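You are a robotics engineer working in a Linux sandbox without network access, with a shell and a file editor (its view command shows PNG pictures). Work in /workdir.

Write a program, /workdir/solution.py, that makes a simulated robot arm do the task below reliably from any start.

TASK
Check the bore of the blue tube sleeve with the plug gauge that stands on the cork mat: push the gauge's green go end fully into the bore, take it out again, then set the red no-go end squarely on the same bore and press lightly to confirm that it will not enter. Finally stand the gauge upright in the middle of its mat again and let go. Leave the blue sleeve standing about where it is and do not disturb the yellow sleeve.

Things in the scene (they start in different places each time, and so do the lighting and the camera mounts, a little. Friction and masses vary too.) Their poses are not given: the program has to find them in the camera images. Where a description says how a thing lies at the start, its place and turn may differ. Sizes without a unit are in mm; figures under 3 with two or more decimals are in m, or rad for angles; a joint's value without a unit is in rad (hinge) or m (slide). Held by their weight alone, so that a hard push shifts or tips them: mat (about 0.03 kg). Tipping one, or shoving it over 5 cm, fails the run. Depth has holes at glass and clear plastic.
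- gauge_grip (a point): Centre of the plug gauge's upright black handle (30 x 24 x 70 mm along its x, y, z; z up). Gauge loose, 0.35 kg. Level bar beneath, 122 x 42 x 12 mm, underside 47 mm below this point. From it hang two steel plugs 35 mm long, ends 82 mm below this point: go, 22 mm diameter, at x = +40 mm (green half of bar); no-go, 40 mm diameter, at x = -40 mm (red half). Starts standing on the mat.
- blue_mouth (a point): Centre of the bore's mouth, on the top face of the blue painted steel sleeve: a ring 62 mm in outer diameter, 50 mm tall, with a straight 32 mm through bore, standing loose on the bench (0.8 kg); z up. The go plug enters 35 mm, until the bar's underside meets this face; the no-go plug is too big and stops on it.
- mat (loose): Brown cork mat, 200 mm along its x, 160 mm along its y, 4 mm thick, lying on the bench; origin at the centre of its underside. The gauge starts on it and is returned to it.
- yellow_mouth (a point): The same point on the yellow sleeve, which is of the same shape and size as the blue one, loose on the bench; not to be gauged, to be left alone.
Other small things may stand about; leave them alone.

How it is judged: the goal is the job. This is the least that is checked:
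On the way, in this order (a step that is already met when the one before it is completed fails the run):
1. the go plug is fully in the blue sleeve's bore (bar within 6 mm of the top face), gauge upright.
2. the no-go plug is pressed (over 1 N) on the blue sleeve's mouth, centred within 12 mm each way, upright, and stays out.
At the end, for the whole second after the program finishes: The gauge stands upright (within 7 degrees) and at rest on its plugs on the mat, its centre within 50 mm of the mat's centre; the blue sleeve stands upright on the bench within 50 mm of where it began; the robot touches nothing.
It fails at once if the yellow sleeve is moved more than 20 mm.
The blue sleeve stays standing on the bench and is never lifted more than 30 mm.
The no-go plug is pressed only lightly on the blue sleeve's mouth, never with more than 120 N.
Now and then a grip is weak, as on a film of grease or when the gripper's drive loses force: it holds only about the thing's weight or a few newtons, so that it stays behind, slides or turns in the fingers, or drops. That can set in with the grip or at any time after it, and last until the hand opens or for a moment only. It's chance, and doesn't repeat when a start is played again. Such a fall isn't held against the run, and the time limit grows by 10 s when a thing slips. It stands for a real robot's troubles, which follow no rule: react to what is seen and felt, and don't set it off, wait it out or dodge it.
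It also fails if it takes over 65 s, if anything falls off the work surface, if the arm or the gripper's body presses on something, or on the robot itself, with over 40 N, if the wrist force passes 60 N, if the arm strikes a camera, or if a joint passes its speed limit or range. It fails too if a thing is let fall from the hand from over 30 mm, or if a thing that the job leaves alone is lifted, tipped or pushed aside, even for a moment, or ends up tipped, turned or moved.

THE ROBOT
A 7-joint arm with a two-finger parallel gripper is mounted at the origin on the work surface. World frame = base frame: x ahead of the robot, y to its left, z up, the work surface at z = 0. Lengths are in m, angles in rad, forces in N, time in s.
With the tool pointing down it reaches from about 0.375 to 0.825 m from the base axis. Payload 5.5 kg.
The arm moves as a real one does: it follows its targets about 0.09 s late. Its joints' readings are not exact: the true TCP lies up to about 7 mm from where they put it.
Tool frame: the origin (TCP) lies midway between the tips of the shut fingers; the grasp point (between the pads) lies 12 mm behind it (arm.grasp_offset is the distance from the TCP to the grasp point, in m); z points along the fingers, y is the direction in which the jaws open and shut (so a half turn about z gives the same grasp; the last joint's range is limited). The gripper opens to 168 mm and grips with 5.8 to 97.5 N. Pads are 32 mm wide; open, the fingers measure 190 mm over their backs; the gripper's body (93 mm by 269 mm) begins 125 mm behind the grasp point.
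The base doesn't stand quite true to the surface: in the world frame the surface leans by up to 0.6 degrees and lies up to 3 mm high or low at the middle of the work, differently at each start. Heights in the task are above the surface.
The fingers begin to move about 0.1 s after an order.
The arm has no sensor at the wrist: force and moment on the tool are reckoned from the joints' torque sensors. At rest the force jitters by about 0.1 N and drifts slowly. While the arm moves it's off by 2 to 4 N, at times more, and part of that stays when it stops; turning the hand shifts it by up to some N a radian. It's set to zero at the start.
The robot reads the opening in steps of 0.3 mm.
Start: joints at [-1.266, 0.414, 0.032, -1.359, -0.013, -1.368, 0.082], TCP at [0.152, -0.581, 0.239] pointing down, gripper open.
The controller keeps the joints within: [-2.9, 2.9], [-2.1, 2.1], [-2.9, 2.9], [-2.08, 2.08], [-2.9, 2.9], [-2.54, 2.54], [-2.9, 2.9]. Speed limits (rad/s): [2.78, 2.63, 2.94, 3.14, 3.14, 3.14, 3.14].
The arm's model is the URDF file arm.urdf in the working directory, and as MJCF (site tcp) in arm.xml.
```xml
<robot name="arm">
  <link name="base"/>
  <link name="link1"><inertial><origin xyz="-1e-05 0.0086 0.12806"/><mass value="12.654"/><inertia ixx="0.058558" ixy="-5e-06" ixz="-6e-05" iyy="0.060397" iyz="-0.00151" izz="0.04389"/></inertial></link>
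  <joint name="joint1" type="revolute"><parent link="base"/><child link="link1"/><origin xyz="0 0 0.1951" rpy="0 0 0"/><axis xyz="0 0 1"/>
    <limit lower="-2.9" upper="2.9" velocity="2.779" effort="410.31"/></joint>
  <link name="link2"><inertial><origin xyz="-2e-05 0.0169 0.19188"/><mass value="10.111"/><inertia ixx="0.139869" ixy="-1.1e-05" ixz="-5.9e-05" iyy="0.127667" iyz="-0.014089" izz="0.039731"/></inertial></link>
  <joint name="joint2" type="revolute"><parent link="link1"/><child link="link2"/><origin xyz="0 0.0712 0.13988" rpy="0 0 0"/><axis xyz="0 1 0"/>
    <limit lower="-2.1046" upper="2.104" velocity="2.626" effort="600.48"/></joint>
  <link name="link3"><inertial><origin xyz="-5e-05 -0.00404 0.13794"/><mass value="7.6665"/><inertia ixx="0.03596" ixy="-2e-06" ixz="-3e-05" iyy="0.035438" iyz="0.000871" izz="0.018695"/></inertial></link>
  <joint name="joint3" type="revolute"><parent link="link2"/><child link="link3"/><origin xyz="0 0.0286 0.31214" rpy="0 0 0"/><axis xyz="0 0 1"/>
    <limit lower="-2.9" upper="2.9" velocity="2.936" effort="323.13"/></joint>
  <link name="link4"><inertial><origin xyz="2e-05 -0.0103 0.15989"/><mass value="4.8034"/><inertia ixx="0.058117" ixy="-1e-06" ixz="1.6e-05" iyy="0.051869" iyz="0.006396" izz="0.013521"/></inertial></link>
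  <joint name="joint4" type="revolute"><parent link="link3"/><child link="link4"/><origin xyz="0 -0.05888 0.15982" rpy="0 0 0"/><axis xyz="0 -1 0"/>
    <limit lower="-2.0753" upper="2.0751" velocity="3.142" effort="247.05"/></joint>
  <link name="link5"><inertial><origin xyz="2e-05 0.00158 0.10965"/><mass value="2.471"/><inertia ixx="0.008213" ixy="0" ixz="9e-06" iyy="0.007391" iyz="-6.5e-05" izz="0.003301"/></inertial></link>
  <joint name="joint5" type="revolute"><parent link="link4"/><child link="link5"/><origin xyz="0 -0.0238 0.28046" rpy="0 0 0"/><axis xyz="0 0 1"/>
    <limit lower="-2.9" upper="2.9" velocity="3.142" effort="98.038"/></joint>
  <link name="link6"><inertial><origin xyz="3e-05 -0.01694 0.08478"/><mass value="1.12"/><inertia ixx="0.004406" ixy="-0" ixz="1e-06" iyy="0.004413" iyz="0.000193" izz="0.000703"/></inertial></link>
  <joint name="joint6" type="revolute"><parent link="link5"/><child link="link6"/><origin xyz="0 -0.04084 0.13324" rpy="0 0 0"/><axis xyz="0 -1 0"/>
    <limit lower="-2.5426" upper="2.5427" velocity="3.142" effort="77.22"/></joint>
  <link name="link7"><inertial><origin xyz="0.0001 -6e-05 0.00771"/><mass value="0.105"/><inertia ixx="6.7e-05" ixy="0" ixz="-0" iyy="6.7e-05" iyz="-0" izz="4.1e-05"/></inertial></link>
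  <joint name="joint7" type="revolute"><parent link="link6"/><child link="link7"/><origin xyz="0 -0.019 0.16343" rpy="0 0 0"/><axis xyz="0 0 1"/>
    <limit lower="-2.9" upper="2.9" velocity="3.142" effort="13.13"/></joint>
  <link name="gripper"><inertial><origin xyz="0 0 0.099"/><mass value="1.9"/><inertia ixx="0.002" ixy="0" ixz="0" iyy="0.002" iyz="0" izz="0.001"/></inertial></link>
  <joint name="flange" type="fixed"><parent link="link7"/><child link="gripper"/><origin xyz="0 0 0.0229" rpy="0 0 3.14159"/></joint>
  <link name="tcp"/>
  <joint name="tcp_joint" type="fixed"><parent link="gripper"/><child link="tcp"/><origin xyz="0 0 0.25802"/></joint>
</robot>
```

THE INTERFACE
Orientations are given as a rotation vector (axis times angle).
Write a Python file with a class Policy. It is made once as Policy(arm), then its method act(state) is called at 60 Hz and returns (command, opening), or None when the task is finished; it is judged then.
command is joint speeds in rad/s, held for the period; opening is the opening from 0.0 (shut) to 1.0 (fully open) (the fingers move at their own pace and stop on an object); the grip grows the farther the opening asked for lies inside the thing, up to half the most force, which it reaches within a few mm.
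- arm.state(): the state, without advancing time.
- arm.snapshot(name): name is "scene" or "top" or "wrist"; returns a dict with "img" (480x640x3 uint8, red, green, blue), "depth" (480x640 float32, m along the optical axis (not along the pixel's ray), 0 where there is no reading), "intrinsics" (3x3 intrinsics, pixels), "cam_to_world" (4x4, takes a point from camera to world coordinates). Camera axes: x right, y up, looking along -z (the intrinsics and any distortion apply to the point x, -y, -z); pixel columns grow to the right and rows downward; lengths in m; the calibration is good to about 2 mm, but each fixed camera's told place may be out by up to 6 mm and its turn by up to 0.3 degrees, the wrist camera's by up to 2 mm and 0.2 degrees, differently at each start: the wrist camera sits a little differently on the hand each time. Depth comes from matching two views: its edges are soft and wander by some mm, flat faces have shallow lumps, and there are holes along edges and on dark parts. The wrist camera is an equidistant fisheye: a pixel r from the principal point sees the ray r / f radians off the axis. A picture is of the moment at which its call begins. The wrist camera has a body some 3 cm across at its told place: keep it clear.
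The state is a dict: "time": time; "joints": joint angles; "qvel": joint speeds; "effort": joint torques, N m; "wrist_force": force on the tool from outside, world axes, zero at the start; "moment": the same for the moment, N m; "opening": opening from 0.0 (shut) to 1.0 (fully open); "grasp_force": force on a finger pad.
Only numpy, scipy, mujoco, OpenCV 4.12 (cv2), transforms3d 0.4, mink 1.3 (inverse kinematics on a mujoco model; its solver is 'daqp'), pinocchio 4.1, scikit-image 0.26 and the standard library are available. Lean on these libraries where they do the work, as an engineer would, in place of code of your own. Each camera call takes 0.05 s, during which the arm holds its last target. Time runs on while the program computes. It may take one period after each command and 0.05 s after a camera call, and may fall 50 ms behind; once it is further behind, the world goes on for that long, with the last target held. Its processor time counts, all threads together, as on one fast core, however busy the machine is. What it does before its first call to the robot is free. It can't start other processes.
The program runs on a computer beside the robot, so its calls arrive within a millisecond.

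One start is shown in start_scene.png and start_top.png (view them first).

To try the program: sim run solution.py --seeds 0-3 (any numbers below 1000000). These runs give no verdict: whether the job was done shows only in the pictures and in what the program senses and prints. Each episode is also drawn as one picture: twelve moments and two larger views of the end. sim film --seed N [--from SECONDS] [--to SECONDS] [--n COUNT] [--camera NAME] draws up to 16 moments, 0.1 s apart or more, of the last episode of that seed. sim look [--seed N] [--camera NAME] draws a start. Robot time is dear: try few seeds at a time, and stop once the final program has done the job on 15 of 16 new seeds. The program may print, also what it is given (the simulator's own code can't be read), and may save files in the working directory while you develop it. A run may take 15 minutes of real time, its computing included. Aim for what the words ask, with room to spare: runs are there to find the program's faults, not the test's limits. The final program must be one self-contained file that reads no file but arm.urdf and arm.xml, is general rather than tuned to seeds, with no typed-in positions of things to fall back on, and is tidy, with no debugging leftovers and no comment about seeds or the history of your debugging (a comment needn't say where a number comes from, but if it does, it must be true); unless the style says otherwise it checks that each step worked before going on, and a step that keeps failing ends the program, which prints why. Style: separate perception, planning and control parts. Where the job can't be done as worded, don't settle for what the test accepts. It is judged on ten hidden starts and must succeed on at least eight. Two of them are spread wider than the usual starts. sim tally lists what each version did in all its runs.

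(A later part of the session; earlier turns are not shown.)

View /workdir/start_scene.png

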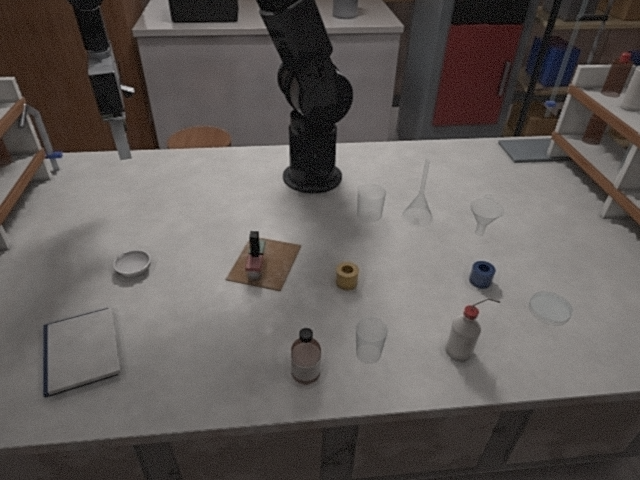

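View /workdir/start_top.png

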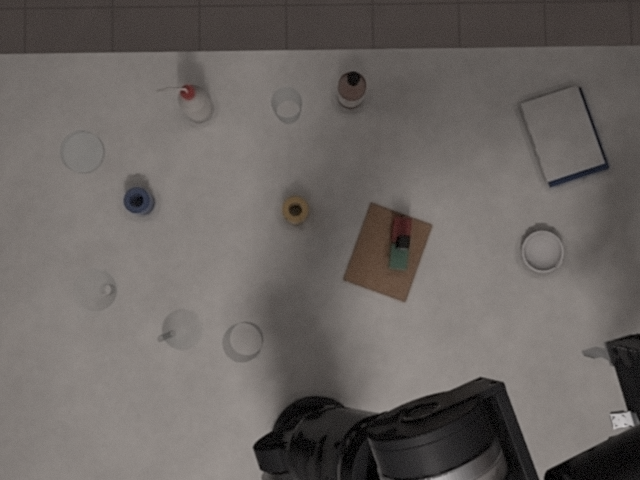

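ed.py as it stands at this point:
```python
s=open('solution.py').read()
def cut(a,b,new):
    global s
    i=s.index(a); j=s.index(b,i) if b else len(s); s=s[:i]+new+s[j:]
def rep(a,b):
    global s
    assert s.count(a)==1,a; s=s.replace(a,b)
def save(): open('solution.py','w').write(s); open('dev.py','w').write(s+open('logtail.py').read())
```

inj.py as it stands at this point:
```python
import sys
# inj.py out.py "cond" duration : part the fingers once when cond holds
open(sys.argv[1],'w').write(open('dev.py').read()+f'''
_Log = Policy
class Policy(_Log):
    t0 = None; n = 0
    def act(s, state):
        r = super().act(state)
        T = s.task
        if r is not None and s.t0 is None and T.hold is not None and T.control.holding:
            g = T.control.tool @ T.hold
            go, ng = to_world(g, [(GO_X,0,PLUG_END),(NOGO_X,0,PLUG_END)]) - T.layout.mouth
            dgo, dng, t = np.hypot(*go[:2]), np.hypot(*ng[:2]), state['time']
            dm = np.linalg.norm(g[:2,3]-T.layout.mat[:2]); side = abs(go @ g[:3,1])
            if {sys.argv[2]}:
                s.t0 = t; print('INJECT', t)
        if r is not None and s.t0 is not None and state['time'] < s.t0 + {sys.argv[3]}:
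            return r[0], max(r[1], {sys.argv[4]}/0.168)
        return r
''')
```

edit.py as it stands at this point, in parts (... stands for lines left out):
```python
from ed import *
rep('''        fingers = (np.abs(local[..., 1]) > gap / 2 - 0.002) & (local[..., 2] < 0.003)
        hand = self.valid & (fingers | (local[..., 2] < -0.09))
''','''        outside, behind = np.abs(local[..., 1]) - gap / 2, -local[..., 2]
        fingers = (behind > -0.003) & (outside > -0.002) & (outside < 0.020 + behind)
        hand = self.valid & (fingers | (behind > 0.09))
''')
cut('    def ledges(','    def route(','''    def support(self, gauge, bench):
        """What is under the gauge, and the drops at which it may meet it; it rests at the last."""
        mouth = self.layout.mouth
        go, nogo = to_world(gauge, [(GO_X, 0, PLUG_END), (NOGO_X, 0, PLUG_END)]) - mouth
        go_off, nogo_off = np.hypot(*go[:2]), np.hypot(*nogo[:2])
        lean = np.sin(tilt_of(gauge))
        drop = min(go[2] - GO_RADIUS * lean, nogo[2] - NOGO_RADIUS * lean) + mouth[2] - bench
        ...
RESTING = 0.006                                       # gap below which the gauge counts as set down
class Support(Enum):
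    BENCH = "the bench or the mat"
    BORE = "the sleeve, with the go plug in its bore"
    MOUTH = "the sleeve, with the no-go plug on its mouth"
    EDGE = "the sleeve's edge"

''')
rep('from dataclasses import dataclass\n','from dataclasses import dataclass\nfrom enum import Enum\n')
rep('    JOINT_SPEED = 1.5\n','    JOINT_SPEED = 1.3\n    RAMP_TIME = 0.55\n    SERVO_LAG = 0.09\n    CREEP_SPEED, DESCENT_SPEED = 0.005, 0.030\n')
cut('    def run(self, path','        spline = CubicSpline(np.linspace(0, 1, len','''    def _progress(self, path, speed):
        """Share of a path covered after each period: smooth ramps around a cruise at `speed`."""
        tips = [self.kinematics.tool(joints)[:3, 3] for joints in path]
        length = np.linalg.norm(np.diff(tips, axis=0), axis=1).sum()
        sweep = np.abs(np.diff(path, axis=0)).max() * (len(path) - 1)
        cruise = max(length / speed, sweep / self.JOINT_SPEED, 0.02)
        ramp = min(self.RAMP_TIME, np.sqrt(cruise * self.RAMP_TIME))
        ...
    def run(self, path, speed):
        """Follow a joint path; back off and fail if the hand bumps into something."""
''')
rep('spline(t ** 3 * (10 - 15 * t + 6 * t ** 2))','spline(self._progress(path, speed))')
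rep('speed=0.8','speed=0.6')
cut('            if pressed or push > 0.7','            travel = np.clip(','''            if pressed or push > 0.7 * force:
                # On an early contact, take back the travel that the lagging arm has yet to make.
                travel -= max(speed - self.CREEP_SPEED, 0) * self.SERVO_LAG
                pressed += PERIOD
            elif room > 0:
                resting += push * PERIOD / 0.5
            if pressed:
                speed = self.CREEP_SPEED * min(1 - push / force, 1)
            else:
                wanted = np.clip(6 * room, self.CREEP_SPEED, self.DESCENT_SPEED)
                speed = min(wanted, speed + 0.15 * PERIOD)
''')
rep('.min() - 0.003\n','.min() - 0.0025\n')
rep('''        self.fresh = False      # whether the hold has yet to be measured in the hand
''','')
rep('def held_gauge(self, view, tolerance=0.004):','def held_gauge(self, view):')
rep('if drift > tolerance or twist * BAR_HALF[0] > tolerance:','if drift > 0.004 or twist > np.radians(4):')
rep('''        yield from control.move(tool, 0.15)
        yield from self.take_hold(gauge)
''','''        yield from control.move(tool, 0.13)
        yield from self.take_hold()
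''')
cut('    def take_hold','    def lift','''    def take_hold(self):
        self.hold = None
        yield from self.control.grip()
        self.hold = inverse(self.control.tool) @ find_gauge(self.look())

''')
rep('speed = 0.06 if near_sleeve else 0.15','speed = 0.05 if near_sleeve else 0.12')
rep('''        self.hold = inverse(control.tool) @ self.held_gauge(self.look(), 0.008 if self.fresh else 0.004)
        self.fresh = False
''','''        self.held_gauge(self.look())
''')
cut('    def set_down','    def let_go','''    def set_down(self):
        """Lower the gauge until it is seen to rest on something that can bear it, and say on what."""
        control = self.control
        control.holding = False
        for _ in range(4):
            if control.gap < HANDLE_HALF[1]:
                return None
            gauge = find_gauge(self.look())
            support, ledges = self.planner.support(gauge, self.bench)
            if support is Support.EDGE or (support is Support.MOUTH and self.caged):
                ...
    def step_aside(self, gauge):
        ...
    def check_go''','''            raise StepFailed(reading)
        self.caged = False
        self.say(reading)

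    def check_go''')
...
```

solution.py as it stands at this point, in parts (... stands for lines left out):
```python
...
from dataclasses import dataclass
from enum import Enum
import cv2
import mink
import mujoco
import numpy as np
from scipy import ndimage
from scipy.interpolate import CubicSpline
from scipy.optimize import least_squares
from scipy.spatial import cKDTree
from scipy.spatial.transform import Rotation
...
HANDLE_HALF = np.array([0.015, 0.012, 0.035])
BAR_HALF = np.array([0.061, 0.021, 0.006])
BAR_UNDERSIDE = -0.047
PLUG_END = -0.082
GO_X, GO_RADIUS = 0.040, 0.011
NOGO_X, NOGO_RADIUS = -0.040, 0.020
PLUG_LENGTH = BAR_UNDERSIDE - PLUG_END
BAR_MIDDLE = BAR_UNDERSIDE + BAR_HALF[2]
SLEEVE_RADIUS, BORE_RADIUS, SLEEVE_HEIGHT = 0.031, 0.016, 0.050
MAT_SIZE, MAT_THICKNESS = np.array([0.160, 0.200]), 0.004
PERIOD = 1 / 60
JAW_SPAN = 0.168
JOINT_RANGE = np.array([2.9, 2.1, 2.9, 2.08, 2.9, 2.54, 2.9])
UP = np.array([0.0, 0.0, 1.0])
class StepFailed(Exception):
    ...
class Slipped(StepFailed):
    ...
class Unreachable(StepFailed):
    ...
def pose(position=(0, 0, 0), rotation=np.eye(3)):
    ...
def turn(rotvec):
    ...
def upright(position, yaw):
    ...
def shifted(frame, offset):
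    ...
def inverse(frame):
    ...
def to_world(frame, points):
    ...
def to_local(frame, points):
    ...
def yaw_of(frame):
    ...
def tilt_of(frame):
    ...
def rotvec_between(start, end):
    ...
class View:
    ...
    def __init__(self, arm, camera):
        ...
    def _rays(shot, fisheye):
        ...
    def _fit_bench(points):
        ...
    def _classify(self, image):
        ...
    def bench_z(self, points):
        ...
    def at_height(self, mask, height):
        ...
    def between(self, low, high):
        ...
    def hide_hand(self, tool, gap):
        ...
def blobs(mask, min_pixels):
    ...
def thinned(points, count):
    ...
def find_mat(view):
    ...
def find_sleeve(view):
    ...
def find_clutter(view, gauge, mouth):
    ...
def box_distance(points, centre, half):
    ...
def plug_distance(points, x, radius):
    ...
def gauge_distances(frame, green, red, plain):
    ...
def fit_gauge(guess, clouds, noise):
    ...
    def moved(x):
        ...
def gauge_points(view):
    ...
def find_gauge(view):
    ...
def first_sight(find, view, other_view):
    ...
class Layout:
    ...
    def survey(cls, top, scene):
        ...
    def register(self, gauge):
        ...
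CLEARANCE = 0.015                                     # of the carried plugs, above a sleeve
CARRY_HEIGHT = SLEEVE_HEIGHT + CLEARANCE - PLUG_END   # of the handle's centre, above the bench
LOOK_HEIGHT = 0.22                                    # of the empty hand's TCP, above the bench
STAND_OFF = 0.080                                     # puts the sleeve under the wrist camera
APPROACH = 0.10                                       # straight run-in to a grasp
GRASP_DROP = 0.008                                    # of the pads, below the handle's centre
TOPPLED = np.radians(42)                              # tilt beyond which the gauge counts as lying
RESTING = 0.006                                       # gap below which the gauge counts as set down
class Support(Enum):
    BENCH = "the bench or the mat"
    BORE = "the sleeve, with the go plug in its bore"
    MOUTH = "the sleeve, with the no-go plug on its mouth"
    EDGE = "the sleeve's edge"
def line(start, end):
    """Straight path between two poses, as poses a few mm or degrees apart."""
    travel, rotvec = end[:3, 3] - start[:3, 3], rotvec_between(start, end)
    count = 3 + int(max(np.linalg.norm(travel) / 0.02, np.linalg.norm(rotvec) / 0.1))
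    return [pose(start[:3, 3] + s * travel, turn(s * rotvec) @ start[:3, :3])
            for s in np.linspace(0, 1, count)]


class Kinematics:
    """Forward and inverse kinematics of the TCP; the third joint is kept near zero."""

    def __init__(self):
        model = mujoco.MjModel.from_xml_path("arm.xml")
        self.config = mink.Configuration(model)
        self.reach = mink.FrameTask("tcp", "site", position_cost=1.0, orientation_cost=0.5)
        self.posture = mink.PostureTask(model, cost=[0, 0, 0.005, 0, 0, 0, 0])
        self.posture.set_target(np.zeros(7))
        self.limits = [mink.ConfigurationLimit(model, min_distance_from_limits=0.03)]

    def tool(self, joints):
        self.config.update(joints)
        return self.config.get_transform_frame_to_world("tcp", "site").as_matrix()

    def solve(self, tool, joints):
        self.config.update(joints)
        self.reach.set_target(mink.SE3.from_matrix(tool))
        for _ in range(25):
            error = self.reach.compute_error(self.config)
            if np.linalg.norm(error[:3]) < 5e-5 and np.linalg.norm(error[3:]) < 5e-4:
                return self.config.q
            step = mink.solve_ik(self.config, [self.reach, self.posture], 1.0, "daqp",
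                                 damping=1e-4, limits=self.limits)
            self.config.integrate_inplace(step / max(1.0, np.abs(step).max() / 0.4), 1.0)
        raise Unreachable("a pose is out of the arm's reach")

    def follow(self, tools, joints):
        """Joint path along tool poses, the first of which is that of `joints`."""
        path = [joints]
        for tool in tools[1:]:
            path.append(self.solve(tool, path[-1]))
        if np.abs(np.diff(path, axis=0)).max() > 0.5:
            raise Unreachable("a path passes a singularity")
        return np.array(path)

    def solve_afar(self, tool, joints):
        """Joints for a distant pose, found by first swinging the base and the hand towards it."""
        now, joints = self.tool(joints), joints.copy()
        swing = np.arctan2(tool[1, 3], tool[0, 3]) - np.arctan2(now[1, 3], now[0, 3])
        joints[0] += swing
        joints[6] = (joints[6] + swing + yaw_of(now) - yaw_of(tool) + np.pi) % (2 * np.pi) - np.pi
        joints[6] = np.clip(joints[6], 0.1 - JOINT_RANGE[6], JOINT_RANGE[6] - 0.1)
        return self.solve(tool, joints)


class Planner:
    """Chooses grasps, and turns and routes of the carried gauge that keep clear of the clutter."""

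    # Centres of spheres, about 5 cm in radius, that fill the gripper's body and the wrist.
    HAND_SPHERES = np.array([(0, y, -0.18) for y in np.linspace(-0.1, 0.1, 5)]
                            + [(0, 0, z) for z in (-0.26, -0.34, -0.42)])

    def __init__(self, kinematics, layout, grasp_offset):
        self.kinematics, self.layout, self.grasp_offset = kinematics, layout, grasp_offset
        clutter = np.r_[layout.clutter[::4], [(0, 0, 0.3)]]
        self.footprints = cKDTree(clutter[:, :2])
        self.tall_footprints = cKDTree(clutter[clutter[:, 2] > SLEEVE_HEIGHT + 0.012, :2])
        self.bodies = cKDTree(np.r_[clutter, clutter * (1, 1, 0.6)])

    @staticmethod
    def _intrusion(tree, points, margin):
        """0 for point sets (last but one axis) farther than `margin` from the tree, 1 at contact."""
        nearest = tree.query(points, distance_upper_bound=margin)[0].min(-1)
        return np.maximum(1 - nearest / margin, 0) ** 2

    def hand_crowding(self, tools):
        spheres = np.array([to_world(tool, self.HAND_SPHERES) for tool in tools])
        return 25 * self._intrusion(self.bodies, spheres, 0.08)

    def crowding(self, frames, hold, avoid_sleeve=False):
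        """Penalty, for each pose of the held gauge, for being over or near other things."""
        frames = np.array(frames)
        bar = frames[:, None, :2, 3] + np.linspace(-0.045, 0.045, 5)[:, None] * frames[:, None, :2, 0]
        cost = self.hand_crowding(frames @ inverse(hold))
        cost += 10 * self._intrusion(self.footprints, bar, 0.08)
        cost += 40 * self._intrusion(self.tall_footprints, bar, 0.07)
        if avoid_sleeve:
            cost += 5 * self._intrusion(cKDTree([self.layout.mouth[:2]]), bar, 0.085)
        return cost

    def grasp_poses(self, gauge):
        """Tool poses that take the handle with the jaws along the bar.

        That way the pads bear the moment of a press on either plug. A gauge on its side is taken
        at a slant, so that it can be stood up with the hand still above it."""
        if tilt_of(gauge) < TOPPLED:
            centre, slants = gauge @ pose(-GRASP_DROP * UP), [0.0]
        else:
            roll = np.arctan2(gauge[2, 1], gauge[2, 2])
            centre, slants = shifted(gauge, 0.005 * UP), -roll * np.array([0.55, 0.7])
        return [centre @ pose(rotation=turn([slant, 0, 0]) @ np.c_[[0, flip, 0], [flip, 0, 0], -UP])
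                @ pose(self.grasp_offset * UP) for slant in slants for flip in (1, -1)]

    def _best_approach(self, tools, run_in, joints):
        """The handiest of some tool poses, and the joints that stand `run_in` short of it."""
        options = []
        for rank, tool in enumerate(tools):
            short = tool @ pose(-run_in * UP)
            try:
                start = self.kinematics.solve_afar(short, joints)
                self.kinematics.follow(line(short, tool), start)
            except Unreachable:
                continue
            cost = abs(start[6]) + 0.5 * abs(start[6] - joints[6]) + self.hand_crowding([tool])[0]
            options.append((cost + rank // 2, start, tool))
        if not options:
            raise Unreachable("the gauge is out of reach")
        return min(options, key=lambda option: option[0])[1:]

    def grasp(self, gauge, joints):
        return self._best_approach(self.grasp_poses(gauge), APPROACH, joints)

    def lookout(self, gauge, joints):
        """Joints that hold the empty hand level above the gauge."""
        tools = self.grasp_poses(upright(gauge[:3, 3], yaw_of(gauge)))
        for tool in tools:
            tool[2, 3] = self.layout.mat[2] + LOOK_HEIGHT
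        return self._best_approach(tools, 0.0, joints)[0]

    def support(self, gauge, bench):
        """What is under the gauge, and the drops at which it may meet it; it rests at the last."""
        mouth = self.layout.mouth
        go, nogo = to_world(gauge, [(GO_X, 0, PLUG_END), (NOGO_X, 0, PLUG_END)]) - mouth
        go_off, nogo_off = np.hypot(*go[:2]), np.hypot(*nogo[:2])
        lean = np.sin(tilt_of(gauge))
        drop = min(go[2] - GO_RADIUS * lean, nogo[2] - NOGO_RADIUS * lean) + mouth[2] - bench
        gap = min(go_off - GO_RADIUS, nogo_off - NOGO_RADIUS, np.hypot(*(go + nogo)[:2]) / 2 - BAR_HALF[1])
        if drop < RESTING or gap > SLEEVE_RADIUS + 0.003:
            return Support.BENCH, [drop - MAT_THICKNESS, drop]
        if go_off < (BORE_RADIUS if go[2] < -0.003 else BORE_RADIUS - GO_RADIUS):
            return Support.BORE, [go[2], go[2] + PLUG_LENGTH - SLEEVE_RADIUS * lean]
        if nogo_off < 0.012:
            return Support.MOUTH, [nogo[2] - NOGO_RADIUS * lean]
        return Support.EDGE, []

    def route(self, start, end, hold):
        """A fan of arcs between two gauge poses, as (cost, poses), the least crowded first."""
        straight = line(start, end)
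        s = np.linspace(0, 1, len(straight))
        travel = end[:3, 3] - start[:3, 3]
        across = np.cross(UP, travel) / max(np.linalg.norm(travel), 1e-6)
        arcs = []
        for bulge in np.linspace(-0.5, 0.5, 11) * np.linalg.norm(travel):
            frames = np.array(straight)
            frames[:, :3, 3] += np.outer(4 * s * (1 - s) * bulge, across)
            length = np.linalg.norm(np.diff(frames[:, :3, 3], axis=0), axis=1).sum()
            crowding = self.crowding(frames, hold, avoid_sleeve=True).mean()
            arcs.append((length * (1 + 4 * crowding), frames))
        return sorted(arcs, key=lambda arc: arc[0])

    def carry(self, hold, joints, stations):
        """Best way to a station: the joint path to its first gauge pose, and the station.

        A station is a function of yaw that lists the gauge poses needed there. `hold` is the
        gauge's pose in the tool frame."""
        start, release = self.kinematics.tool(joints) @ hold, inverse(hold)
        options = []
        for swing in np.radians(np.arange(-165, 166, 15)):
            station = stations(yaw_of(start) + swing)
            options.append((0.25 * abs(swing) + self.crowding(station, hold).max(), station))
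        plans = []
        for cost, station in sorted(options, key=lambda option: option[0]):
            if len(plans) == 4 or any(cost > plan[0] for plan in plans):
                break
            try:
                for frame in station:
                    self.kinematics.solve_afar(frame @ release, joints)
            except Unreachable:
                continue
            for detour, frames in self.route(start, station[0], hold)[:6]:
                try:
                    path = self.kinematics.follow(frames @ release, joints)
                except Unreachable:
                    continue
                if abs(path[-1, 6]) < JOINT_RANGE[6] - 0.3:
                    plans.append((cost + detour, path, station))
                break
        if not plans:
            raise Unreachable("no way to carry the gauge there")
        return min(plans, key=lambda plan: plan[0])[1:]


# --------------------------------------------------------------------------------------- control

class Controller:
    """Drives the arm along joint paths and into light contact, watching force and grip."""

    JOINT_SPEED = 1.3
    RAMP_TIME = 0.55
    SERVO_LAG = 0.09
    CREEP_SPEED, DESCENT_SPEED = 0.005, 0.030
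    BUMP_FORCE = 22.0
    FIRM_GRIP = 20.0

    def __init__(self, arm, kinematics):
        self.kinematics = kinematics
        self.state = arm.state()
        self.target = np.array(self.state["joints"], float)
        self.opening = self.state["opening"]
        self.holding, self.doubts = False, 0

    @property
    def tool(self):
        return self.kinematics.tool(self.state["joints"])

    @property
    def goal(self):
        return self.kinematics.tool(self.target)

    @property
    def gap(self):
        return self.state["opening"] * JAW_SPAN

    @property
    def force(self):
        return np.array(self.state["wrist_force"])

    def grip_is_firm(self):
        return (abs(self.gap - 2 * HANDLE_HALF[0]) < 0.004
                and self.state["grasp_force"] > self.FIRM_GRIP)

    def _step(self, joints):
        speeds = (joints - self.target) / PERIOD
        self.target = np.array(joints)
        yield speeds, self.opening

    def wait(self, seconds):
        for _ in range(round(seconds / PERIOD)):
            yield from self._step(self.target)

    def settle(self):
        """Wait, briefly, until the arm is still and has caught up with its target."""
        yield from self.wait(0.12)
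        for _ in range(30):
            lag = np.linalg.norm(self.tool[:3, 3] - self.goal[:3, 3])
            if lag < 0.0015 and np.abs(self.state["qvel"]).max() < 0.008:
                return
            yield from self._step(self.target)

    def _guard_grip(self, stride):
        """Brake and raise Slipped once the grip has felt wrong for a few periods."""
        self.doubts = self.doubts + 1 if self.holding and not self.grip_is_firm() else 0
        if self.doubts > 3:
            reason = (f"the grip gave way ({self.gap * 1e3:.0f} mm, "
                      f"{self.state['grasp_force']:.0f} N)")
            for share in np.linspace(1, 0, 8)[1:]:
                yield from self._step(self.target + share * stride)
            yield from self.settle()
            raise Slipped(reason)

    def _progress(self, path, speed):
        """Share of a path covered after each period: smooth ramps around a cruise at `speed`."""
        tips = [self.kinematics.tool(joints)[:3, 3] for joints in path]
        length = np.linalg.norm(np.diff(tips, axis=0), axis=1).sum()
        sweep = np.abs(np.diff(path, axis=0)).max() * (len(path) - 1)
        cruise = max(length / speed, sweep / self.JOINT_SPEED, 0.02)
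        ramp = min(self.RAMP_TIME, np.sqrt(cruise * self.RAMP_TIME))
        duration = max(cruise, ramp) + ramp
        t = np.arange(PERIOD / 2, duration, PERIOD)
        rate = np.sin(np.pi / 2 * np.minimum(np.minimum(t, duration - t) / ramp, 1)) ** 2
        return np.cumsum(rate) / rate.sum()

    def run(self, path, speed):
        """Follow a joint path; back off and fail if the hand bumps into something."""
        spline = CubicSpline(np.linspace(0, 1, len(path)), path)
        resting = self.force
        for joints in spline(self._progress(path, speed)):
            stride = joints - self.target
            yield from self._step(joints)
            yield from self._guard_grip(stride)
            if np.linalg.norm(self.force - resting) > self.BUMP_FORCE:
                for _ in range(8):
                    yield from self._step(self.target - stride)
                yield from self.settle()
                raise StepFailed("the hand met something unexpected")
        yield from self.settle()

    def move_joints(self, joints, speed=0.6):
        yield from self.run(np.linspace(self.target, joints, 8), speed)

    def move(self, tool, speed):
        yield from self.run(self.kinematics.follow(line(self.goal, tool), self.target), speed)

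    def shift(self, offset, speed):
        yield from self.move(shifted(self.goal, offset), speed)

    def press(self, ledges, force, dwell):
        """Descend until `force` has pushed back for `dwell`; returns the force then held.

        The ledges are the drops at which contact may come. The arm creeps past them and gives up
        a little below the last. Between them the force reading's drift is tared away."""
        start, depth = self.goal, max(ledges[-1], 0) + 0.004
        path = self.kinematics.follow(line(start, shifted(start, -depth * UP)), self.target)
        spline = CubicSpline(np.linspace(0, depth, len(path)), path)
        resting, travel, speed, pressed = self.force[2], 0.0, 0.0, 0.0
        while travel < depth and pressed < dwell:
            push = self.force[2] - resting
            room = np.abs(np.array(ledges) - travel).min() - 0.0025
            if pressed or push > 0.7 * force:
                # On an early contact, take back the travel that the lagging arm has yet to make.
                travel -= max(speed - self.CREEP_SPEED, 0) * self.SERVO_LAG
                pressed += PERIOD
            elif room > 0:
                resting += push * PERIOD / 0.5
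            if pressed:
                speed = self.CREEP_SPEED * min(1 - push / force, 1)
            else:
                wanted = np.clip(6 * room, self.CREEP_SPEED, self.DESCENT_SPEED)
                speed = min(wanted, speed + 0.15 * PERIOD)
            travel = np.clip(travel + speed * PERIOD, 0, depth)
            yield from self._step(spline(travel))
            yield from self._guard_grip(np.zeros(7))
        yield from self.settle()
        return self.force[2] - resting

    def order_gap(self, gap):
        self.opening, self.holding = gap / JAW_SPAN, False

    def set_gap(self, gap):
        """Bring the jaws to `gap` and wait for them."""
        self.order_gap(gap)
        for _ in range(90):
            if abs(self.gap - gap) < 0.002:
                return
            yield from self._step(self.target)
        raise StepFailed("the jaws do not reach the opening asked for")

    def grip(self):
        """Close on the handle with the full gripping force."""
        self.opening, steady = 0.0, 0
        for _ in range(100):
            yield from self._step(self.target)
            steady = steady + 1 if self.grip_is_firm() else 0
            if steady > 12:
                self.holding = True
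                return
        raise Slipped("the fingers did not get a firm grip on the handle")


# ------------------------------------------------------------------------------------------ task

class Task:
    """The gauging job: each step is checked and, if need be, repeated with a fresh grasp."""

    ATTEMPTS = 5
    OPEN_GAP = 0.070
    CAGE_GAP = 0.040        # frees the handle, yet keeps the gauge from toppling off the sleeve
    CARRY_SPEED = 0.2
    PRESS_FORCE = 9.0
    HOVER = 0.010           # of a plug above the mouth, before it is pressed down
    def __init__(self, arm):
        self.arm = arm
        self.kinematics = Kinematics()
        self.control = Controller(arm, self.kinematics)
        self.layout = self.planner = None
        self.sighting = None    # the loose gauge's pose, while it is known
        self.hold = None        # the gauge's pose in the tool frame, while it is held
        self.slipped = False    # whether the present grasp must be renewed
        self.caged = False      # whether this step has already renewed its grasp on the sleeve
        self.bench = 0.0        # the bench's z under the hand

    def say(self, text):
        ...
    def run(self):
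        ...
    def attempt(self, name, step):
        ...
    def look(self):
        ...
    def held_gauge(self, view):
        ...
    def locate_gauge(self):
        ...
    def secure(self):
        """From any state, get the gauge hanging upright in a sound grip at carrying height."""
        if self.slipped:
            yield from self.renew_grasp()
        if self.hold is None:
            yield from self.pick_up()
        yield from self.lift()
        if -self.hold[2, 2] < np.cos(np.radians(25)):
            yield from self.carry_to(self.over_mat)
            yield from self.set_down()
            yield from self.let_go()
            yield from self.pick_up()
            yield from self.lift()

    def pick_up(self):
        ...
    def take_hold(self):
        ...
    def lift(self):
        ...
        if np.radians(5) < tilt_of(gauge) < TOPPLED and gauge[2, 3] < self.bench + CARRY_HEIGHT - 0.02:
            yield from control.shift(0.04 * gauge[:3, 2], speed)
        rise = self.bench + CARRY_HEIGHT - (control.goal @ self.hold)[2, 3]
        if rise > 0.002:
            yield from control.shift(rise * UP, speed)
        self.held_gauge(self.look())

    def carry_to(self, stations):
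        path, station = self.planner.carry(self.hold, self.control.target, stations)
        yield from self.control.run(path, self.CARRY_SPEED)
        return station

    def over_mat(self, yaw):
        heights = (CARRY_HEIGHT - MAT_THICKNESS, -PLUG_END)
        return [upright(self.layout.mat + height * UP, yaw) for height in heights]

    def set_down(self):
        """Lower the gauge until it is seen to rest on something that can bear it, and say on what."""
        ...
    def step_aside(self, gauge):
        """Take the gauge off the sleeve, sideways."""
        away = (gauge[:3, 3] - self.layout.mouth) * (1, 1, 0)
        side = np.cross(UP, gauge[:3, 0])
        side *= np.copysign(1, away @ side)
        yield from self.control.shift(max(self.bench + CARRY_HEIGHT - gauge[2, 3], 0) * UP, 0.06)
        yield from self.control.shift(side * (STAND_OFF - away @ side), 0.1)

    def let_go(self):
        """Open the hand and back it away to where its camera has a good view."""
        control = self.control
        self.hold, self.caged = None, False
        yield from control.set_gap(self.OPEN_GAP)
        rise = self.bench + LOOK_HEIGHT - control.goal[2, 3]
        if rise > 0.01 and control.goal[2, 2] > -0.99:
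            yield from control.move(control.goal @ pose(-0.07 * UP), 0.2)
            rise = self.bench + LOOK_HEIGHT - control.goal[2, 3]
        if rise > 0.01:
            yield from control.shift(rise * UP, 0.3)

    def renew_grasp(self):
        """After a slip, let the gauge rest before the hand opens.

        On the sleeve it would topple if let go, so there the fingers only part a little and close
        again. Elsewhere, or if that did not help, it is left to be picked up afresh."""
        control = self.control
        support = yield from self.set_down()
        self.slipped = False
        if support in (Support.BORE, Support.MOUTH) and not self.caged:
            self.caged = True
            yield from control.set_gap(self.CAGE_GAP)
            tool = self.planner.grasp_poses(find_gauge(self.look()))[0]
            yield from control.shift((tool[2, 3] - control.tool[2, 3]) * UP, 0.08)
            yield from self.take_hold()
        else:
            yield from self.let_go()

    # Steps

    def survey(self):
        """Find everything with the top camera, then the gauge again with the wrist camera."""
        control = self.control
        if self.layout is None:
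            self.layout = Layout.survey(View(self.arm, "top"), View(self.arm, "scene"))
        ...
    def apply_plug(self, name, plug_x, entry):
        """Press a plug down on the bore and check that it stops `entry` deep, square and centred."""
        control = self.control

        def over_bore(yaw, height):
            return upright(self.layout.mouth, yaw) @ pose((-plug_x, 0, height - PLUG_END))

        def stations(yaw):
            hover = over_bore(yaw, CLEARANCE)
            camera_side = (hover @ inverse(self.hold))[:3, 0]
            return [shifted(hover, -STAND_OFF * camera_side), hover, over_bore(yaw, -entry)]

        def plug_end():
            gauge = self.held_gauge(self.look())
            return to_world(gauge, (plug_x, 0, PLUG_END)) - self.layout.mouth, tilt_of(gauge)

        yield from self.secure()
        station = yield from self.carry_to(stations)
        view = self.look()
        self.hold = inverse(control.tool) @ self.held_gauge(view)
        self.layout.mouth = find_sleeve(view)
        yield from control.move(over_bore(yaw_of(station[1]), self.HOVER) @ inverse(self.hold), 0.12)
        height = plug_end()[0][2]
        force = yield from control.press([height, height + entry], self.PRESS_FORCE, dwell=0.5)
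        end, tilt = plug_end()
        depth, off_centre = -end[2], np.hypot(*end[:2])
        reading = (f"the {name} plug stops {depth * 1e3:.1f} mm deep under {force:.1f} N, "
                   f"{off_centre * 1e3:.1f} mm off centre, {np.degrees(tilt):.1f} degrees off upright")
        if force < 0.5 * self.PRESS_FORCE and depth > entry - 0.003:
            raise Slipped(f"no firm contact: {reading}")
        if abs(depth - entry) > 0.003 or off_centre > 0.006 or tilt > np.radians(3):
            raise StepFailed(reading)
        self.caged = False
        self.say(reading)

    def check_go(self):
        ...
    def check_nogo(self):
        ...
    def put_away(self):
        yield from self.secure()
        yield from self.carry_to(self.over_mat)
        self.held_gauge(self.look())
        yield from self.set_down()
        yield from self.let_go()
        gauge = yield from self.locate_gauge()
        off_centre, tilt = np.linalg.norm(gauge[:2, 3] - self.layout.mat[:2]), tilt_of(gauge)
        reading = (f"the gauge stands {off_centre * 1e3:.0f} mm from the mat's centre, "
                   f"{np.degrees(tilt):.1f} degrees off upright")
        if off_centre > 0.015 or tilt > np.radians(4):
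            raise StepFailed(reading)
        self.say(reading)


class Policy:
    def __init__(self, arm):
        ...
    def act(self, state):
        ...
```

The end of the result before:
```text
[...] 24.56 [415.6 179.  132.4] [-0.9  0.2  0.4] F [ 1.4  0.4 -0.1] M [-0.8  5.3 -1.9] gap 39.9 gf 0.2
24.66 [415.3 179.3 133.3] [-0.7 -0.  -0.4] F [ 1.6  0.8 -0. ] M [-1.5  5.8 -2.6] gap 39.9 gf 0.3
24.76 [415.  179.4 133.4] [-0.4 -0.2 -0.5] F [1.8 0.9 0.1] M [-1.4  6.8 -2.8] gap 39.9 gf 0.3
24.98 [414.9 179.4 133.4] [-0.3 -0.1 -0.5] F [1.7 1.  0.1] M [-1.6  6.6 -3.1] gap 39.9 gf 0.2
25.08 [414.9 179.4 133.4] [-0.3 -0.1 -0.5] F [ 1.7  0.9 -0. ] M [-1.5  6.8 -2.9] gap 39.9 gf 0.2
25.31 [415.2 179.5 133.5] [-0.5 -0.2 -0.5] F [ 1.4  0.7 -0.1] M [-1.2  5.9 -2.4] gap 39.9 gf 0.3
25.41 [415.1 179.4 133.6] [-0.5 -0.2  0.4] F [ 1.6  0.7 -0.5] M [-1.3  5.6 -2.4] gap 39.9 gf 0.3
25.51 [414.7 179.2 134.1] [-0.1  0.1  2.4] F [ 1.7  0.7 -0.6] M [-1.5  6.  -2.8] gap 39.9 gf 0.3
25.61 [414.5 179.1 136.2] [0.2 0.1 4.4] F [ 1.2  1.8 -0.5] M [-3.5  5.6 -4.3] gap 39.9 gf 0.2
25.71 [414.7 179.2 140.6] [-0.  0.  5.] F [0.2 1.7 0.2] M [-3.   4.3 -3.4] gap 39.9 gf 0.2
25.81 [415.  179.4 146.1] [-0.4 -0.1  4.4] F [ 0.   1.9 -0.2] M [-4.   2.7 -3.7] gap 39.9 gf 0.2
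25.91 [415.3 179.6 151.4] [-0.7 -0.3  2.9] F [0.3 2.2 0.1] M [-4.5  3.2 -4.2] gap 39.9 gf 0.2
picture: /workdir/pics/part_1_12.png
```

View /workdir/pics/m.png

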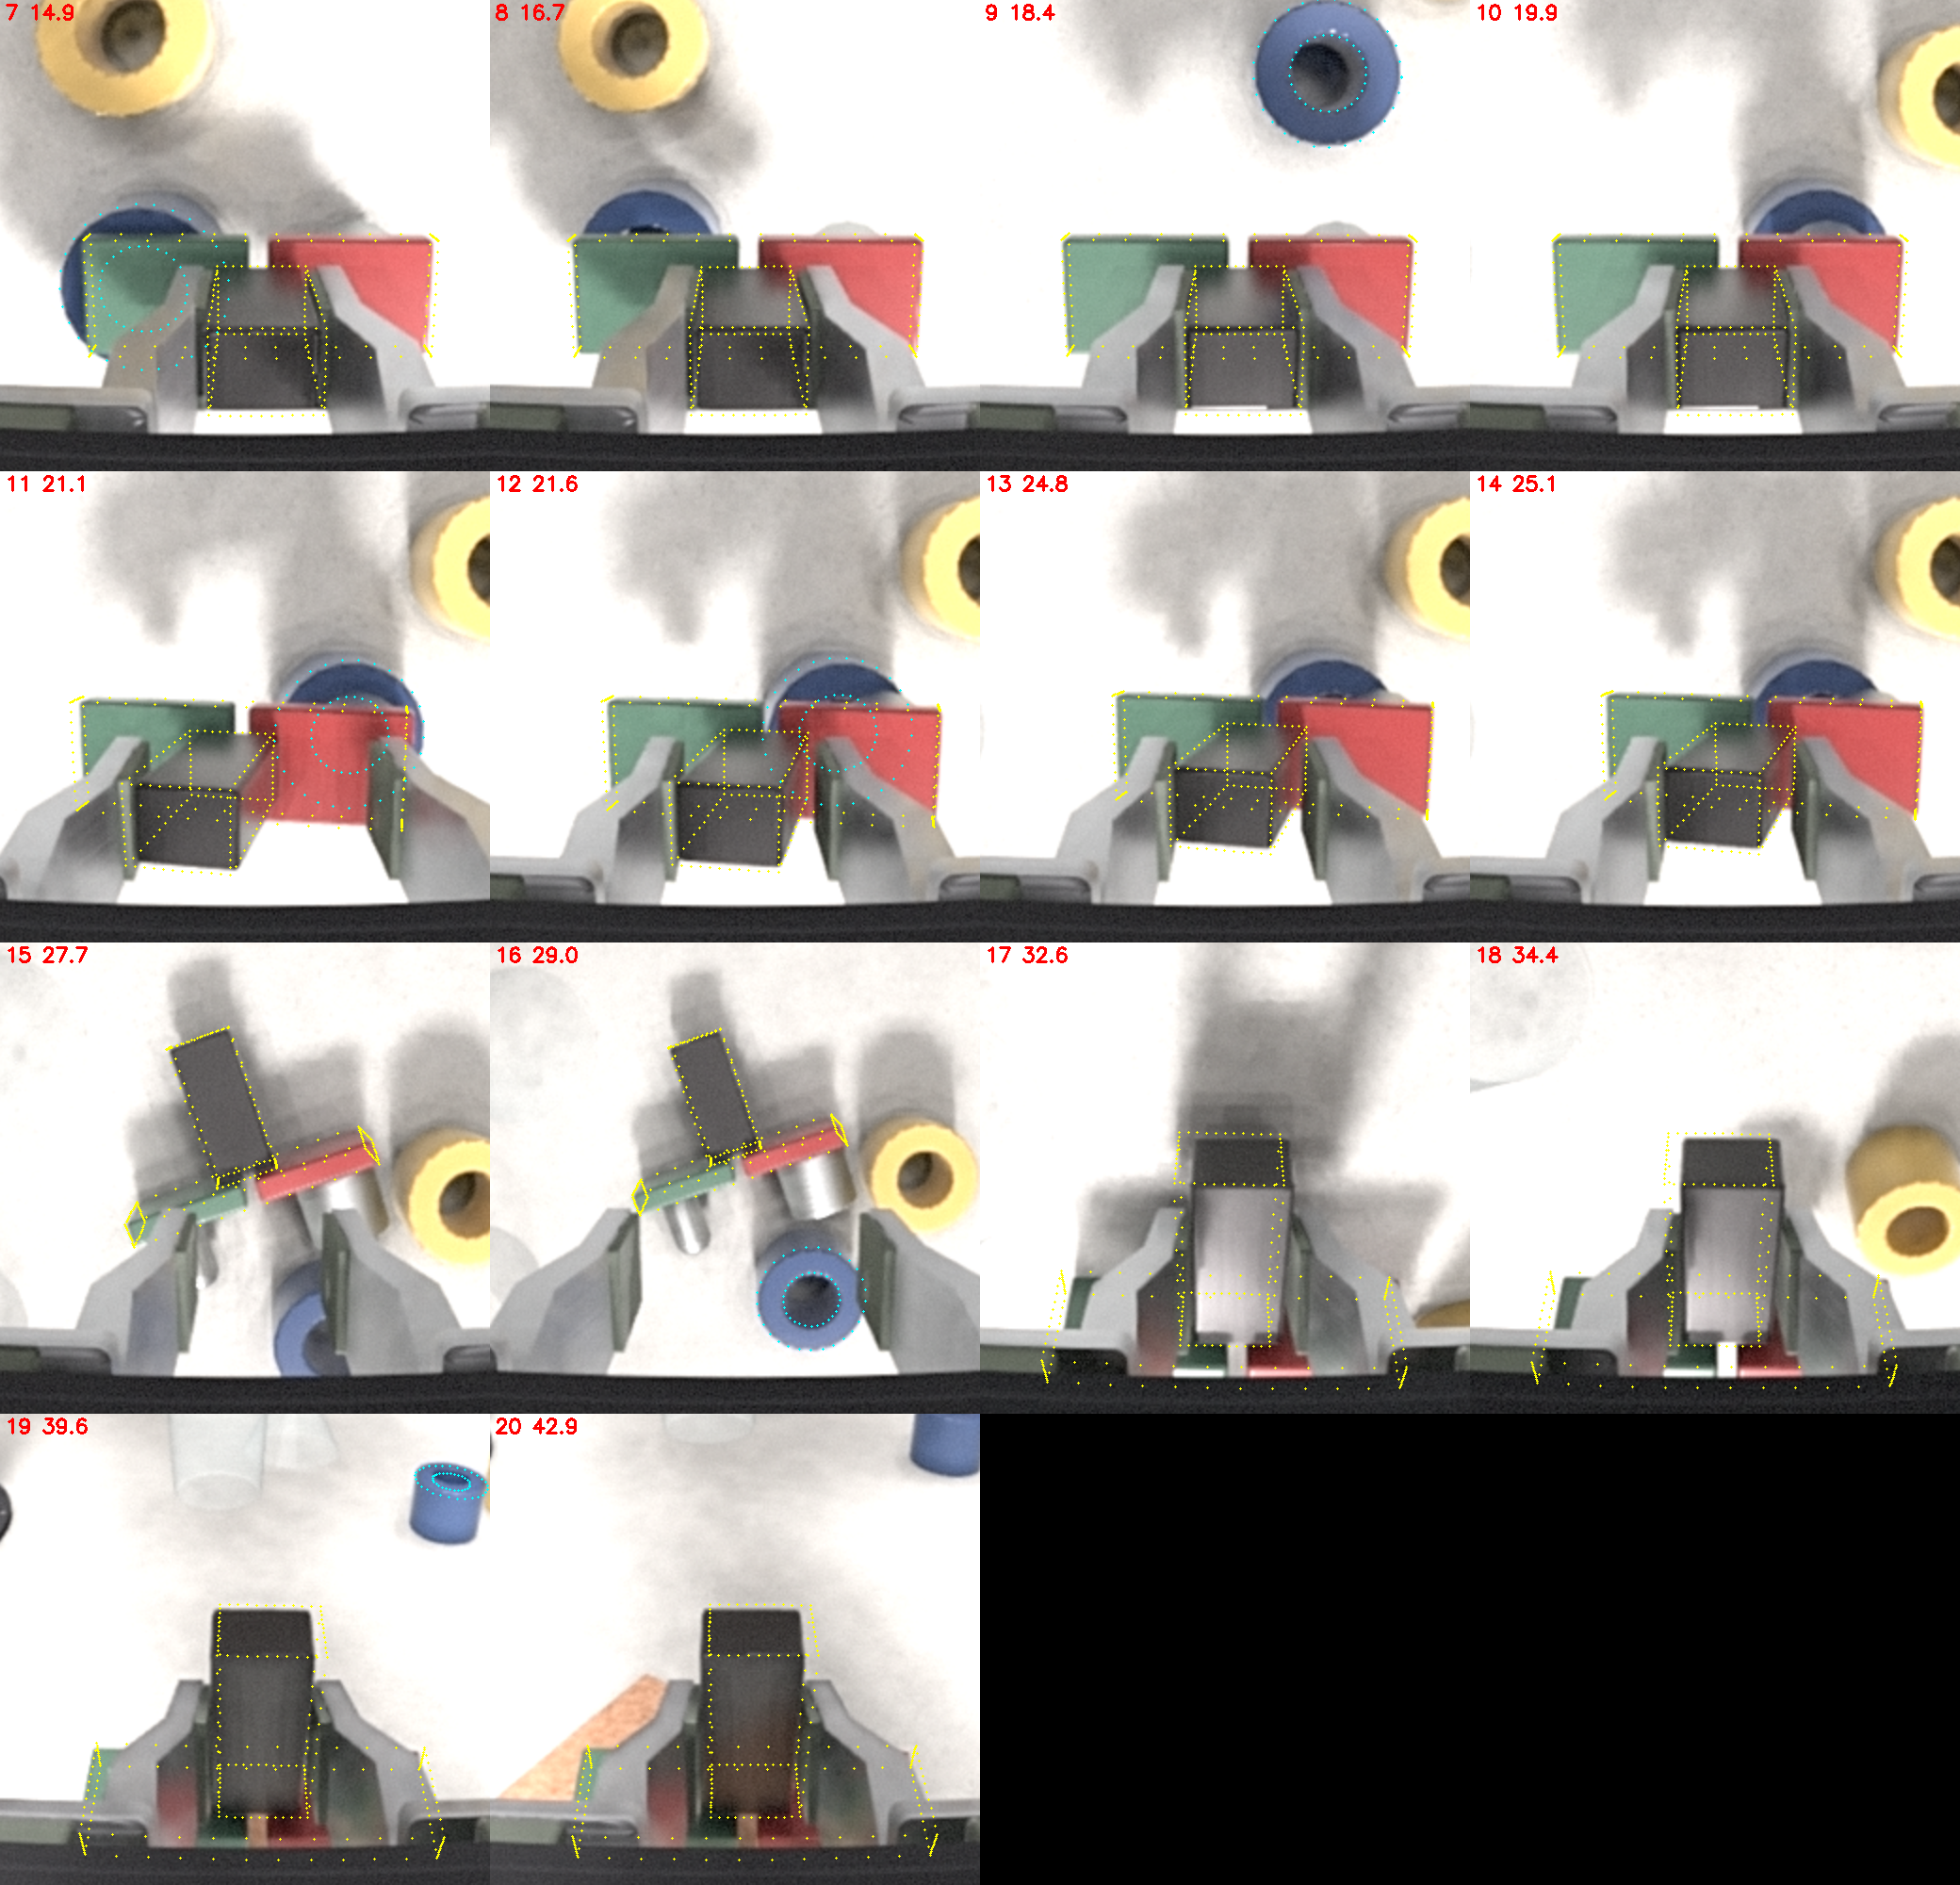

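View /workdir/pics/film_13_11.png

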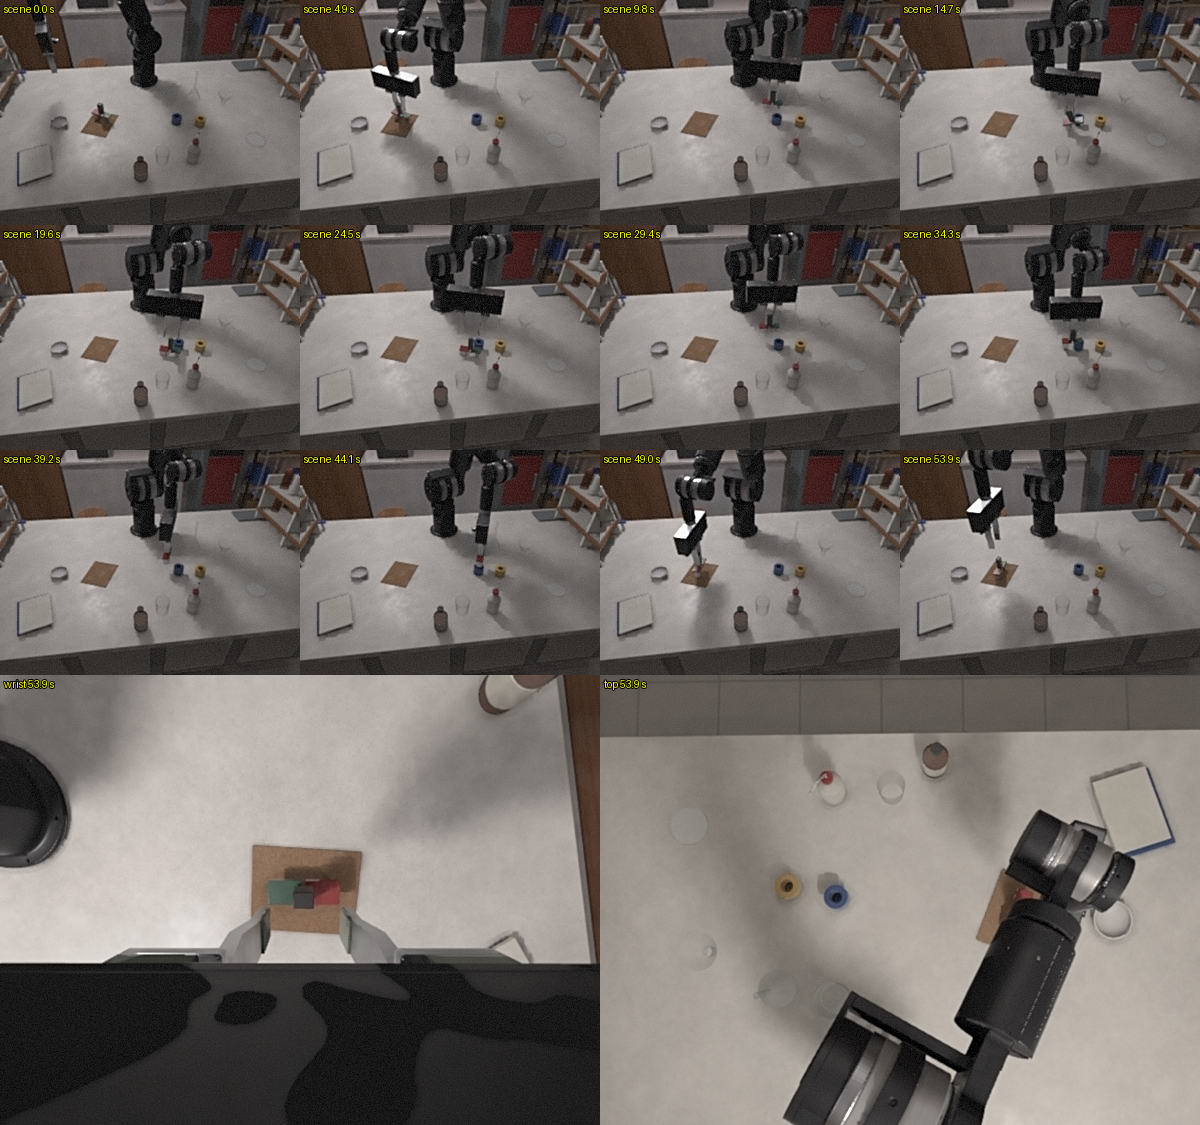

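```bash
cd /workdir; cat > edit.py <<'E'
from ed import *
cut('        resting = self.force\n','    def move_joints','''        resting, trail = self.force, [self.target]
        for joints in spline(self._progress(path, speed)):
            trail.append(joints)
            yield from self._step(joints)
            yield from self._guard_grip(trail[-1] - trail[-2])
            resting += (self.force - resting) * PERIOD / self.TARE_TIME
            if np.linalg.norm(self.force - resting) > self.BUMP_FORCE:
                for earlier in trail[::-1][:20]:
                    yield from self._step(earlier)
                yield from self.settle()
                raise StepFailed("the hand met something unexpected")
        yield from self.settle()

''')
rep('    BUMP_FORCE = 22.0\n',"    TARE_TIME = 0.5         # changes of the force reading slower than this are taken as drift\n    BUMP_FORCE = 13.0\n")
cut('    def press(','    def order_gap','''    def press(self, ledges, force, dwell):
        """Descend until about `force` has pushed back for `dwell`; returns the mean force felt.

        The ledges are the drops at which contact may come. The arm creeps past them and gives up
        a little below the last."""
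        start, depth = self.goal, max(ledges[-1], 0) + 0.004
        path = self.kinematics.follow(line(start, shifted(start, -depth * UP)), self.target)
        spline = CubicSpline(np.linspace(0, depth, len(path)), path)
        resting, travel, speed, felt = self.force[2], 0.0, 0.0, []
        while travel < depth and len(felt) * PERIOD < dwell:
            push = self.force[2] - resting
            room = np.abs(np.array(ledges) - travel).min() - 0.0025
            if felt or push > 0.7 * force:
                felt.append(push)
                # On an early contact, take back the travel that the lagging arm has yet to make.
                travel -= max(speed - self.CREEP_SPEED, 0) * self.SERVO_LAG
                speed = self.CREEP_SPEED * min(1 - push / force, 1)
            elif room > 0:
                resting += push * PERIOD / self.TARE_TIME
                speed = min(self.CREEP_SPEED + 5 * room, self.DESCENT_SPEED, speed + 0.15 * PERIOD)
            else:
                speed = self.CREEP_SPEED * min(1 - push / force, 1)
            travel = np.clip(travel + speed * PERIOD, 0, depth)
            yield from self._step(spline(travel))
            yield from self._guard_grip(np.zeros(7))
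        yield from self.settle()
        return np.mean(felt) if felt else 0.0

''')
rep('PRESS_FORCE = 9.0','PRESS_FORCE = 8.0')
rep('ATTEMPTS = 5','ATTEMPTS = 6')
rep('CAGE_GAP = 0.040','CAGE_GAP = 0.037')
rep('''        self.caged = False      # whether this step has already renewed its grasp on the sleeve
''','''        self.regrips = 0        # how often this step has renewed its grasp on top of the sleeve
''')
rep('    OPEN_GAP = 0.070\n','    REGRIPS = 2\n    OPEN_GAP = 0.070\n')
rep('(support is Support.MOUTH and self.caged)','(support is Support.MOUTH and self.regrips >= self.REGRIPS)')
rep('        self.caged = False\n        self.say','        self.regrips = 0\n        self.say')
cut('    def let_go','    # Steps','''    def let_go(self):
        """Open the hand and raise it to where its camera has a good view."""
        control = self.control
        self.hold = None
        yield from control.set_gap(self.OPEN_GAP)
        low = control.goal[2, 3] < self.bench + CARRY_HEIGHT
        if low and abs(control.goal[2, 1]) > 0.1:       # the fingers straddle a leaning handle
            yield from control.shift(-0.06 * control.goal[:3, 2], 0.15)
        rise = self.bench + LOOK_HEIGHT - control.goal[2, 3]
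        if rise > 0.01:
            yield from control.shift(rise * UP, 0.25)

    def renew_grasp(self):
        """After a slip, let the gauge rest on something before the hand opens.

        On the sleeve it would tip if let go, so there the fingers only part a little and close
        again. Elsewhere, or if that does not help, it is left to be picked up afresh."""
        control = self.control
        support = yield from self.set_down()
        self.slipped = False
        well_on_handle = control.tool[2, 3] < self.bench + SLEEVE_HEIGHT - BAR_UNDERSIDE + 0.005
        if support is Support.MOUTH or (support is Support.BORE and well_on_handle
                                        and self.regrips < self.REGRIPS):
            self.regrips += 1
            self.hold = None
            yield from control.set_gap(self.CAGE_GAP)
            yield from self.take_hold()
        else:
            yield from self.let_go()

''')
rep('''    def take_hold(self):
        self.hold = None
''','''    def take_hold(self):
''')
rep('''            yield from self.carry_to(self.over_mat)
            yield from self.set_down()
            yield from self.let_go()
            yield from self.pick_up()
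''','''            # Held at a slant after a fall: stand it up nearby, then grasp it from above.
            yield from self.carry_to(self.planner.clearing(self.control.tool[:3, 3], self.bench))
            yield from self.set_down()
            yield from self.pick_up()
''')
cut('    def carry_to','    def set_down','''    def carry_to(self, stations):
        path, station = self.planner.carry(self.hold, self.control.target, stations)
        yield from self.control.run(path, self.CARRY_SPEED)
        return station

''')
rep('''            yield from self.carry_to(self.planner.clearing(self.control.tool[:3, 3], self.bench))
''','''            spot = self.planner.clearing(self.control.tool[:2, 3])
            yield from self.carry_to(partial(standing_at, np.r_[spot, self.bench]))
''')
rep('self.carry_to(self.over_mat)','self.carry_to(partial(standing_at, self.layout.mat))')
rep('from enum import Enum\n','from enum import Enum\nfrom functools import partial\n')
rep('''class Kinematics:''','''def standing_at(spot, yaw):
    """The station for standing the gauge on a spot: arrival, touchdown, and room to back away."""
    heights = (CARRY_HEIGHT - MAT_THICKNESS, -PLUG_END, LOOK_HEIGHT + 0.02)
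    return [upright(spot + height * UP, yaw) for height in heights]


class Kinematics:''')
rep('''    def route(''','''    def clearing(self, near):
        """A free place (x, y) on the bench, well within reach and not far from `near`."""
        steps = np.linspace(-0.25, 0.25, 21)
        spots = near + np.stack(np.meshgrid(steps, steps), -1).reshape(-1, 2)
        room = np.minimum(self.footprints.query(spots)[0],
                          np.linalg.norm(spots - self.layout.mouth[:2], axis=1) - SLEEVE_RADIUS)
        awkward = np.maximum(np.abs(np.linalg.norm(spots, axis=1) - 0.57) - 0.07, 0)
        score = np.minimum(room, 0.13) - awkward - 0.2 * np.linalg.norm(spots - near, axis=1)
        return spots[np.argmax(score)]

    def route(''')
rep('if force < 0.5 * self.PRESS_FORCE and depth > entry - 0.003:','if force < 0.4 * self.PRESS_FORCE:')
rep('''        if force < 0.4 * self.PRESS_FORCE:
            raise Slipped(f"no firm contact: {reading}")
        if abs(depth - entry) > 0.003 or off_centre > 0.006 or tilt > np.radians(3):
            raise StepFailed(reading)
''','''        if abs(depth - entry) > 0.003 or off_centre > 0.006 or tilt > np.radians(3):
            raise StepFailed(reading)
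        if force < 0.4 * self.PRESS_FORCE:
            raise Slipped(f"no firm contact: {reading}")
''')
save()
E
python3 edit.py
python3 inj.py iD.py "t>17 and dng<0.005 and ng[2]<0.007" 0.5 0.032
python3 - <<'E'
# topple test: open wide and roll the hand sideways is not possible, so release at the sleeve's edge
import os
os.system('python3 inj.py iE.py "t>17 and dng<0.036" 1.5 0.09')
E
for x in D:12 E:13; do sim run i${x%:*}.py --seeds ${x#*:}; done
```

```text
seed 12: ran (39.38 s, 2.13 s of it while the program computed)
  peaks (forces smoothed over 0.04 s; joint_speed as a share of its limit): {'wrist_N': 20.0, 'joint_speed': 0.42}
  printed:
    [ 14.7 s] the go plug stops 35.4 mm deep under 13.4 N, 1.2 mm off centre, 0.3 degrees off upright
    INJECT 20.1833
    [ 20.6 s] no-go check: the grip gave way (32 mm, 0 N)
    [ 22.6 s] no-go check: the hand met something unexpected
    [ 28.6 s] the no-go plug stops 0.3 mm deep under 12.6 N, 1.0 mm off centre, 0.2 degrees off upright
    [ 37.9 s] the gauge stands 2 mm from the mat's centre, 0.7 degrees off upright
    [ 37.9 s] done: the go plug enters, the no-go plug does not, the gauge is back on its mat
    log 199ed
seed 12 drawn, picture: /workdir/pics/film_15_12.png
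1 run
seed 13: ran (45.03 s, 2.32 s of it while the program computed)
  peaks (forces smoothed over 0.04 s; joint_speed as a share of its limit): {'wrist_N': 9.79, 'joint_speed': 0.36}
  printed:
    [ 14.3 s] the go plug stops 35.8 mm deep under 10.0 N, 1.3 mm off centre, 0.2 degrees off upright
    INJECT 18.45
    [ 18.9 s] no-go check: the grip gave way (37 mm, 4 N)
    [ 34.5 s] the no-go plug stops 0.8 mm deep under 12.3 N, 1.0 mm off centre, 0.2 degrees off upright
    [ 43.5 s] the gauge stands 1 mm from the mat's centre, 0.1 degrees off upright
    [ 43.5 s] done: the go plug enters, the no-go plug does not, the gauge is back on its mat
    log 6c083
seed 13 drawn, picture: /workdir/pics/film_16_13.png
1 run
```

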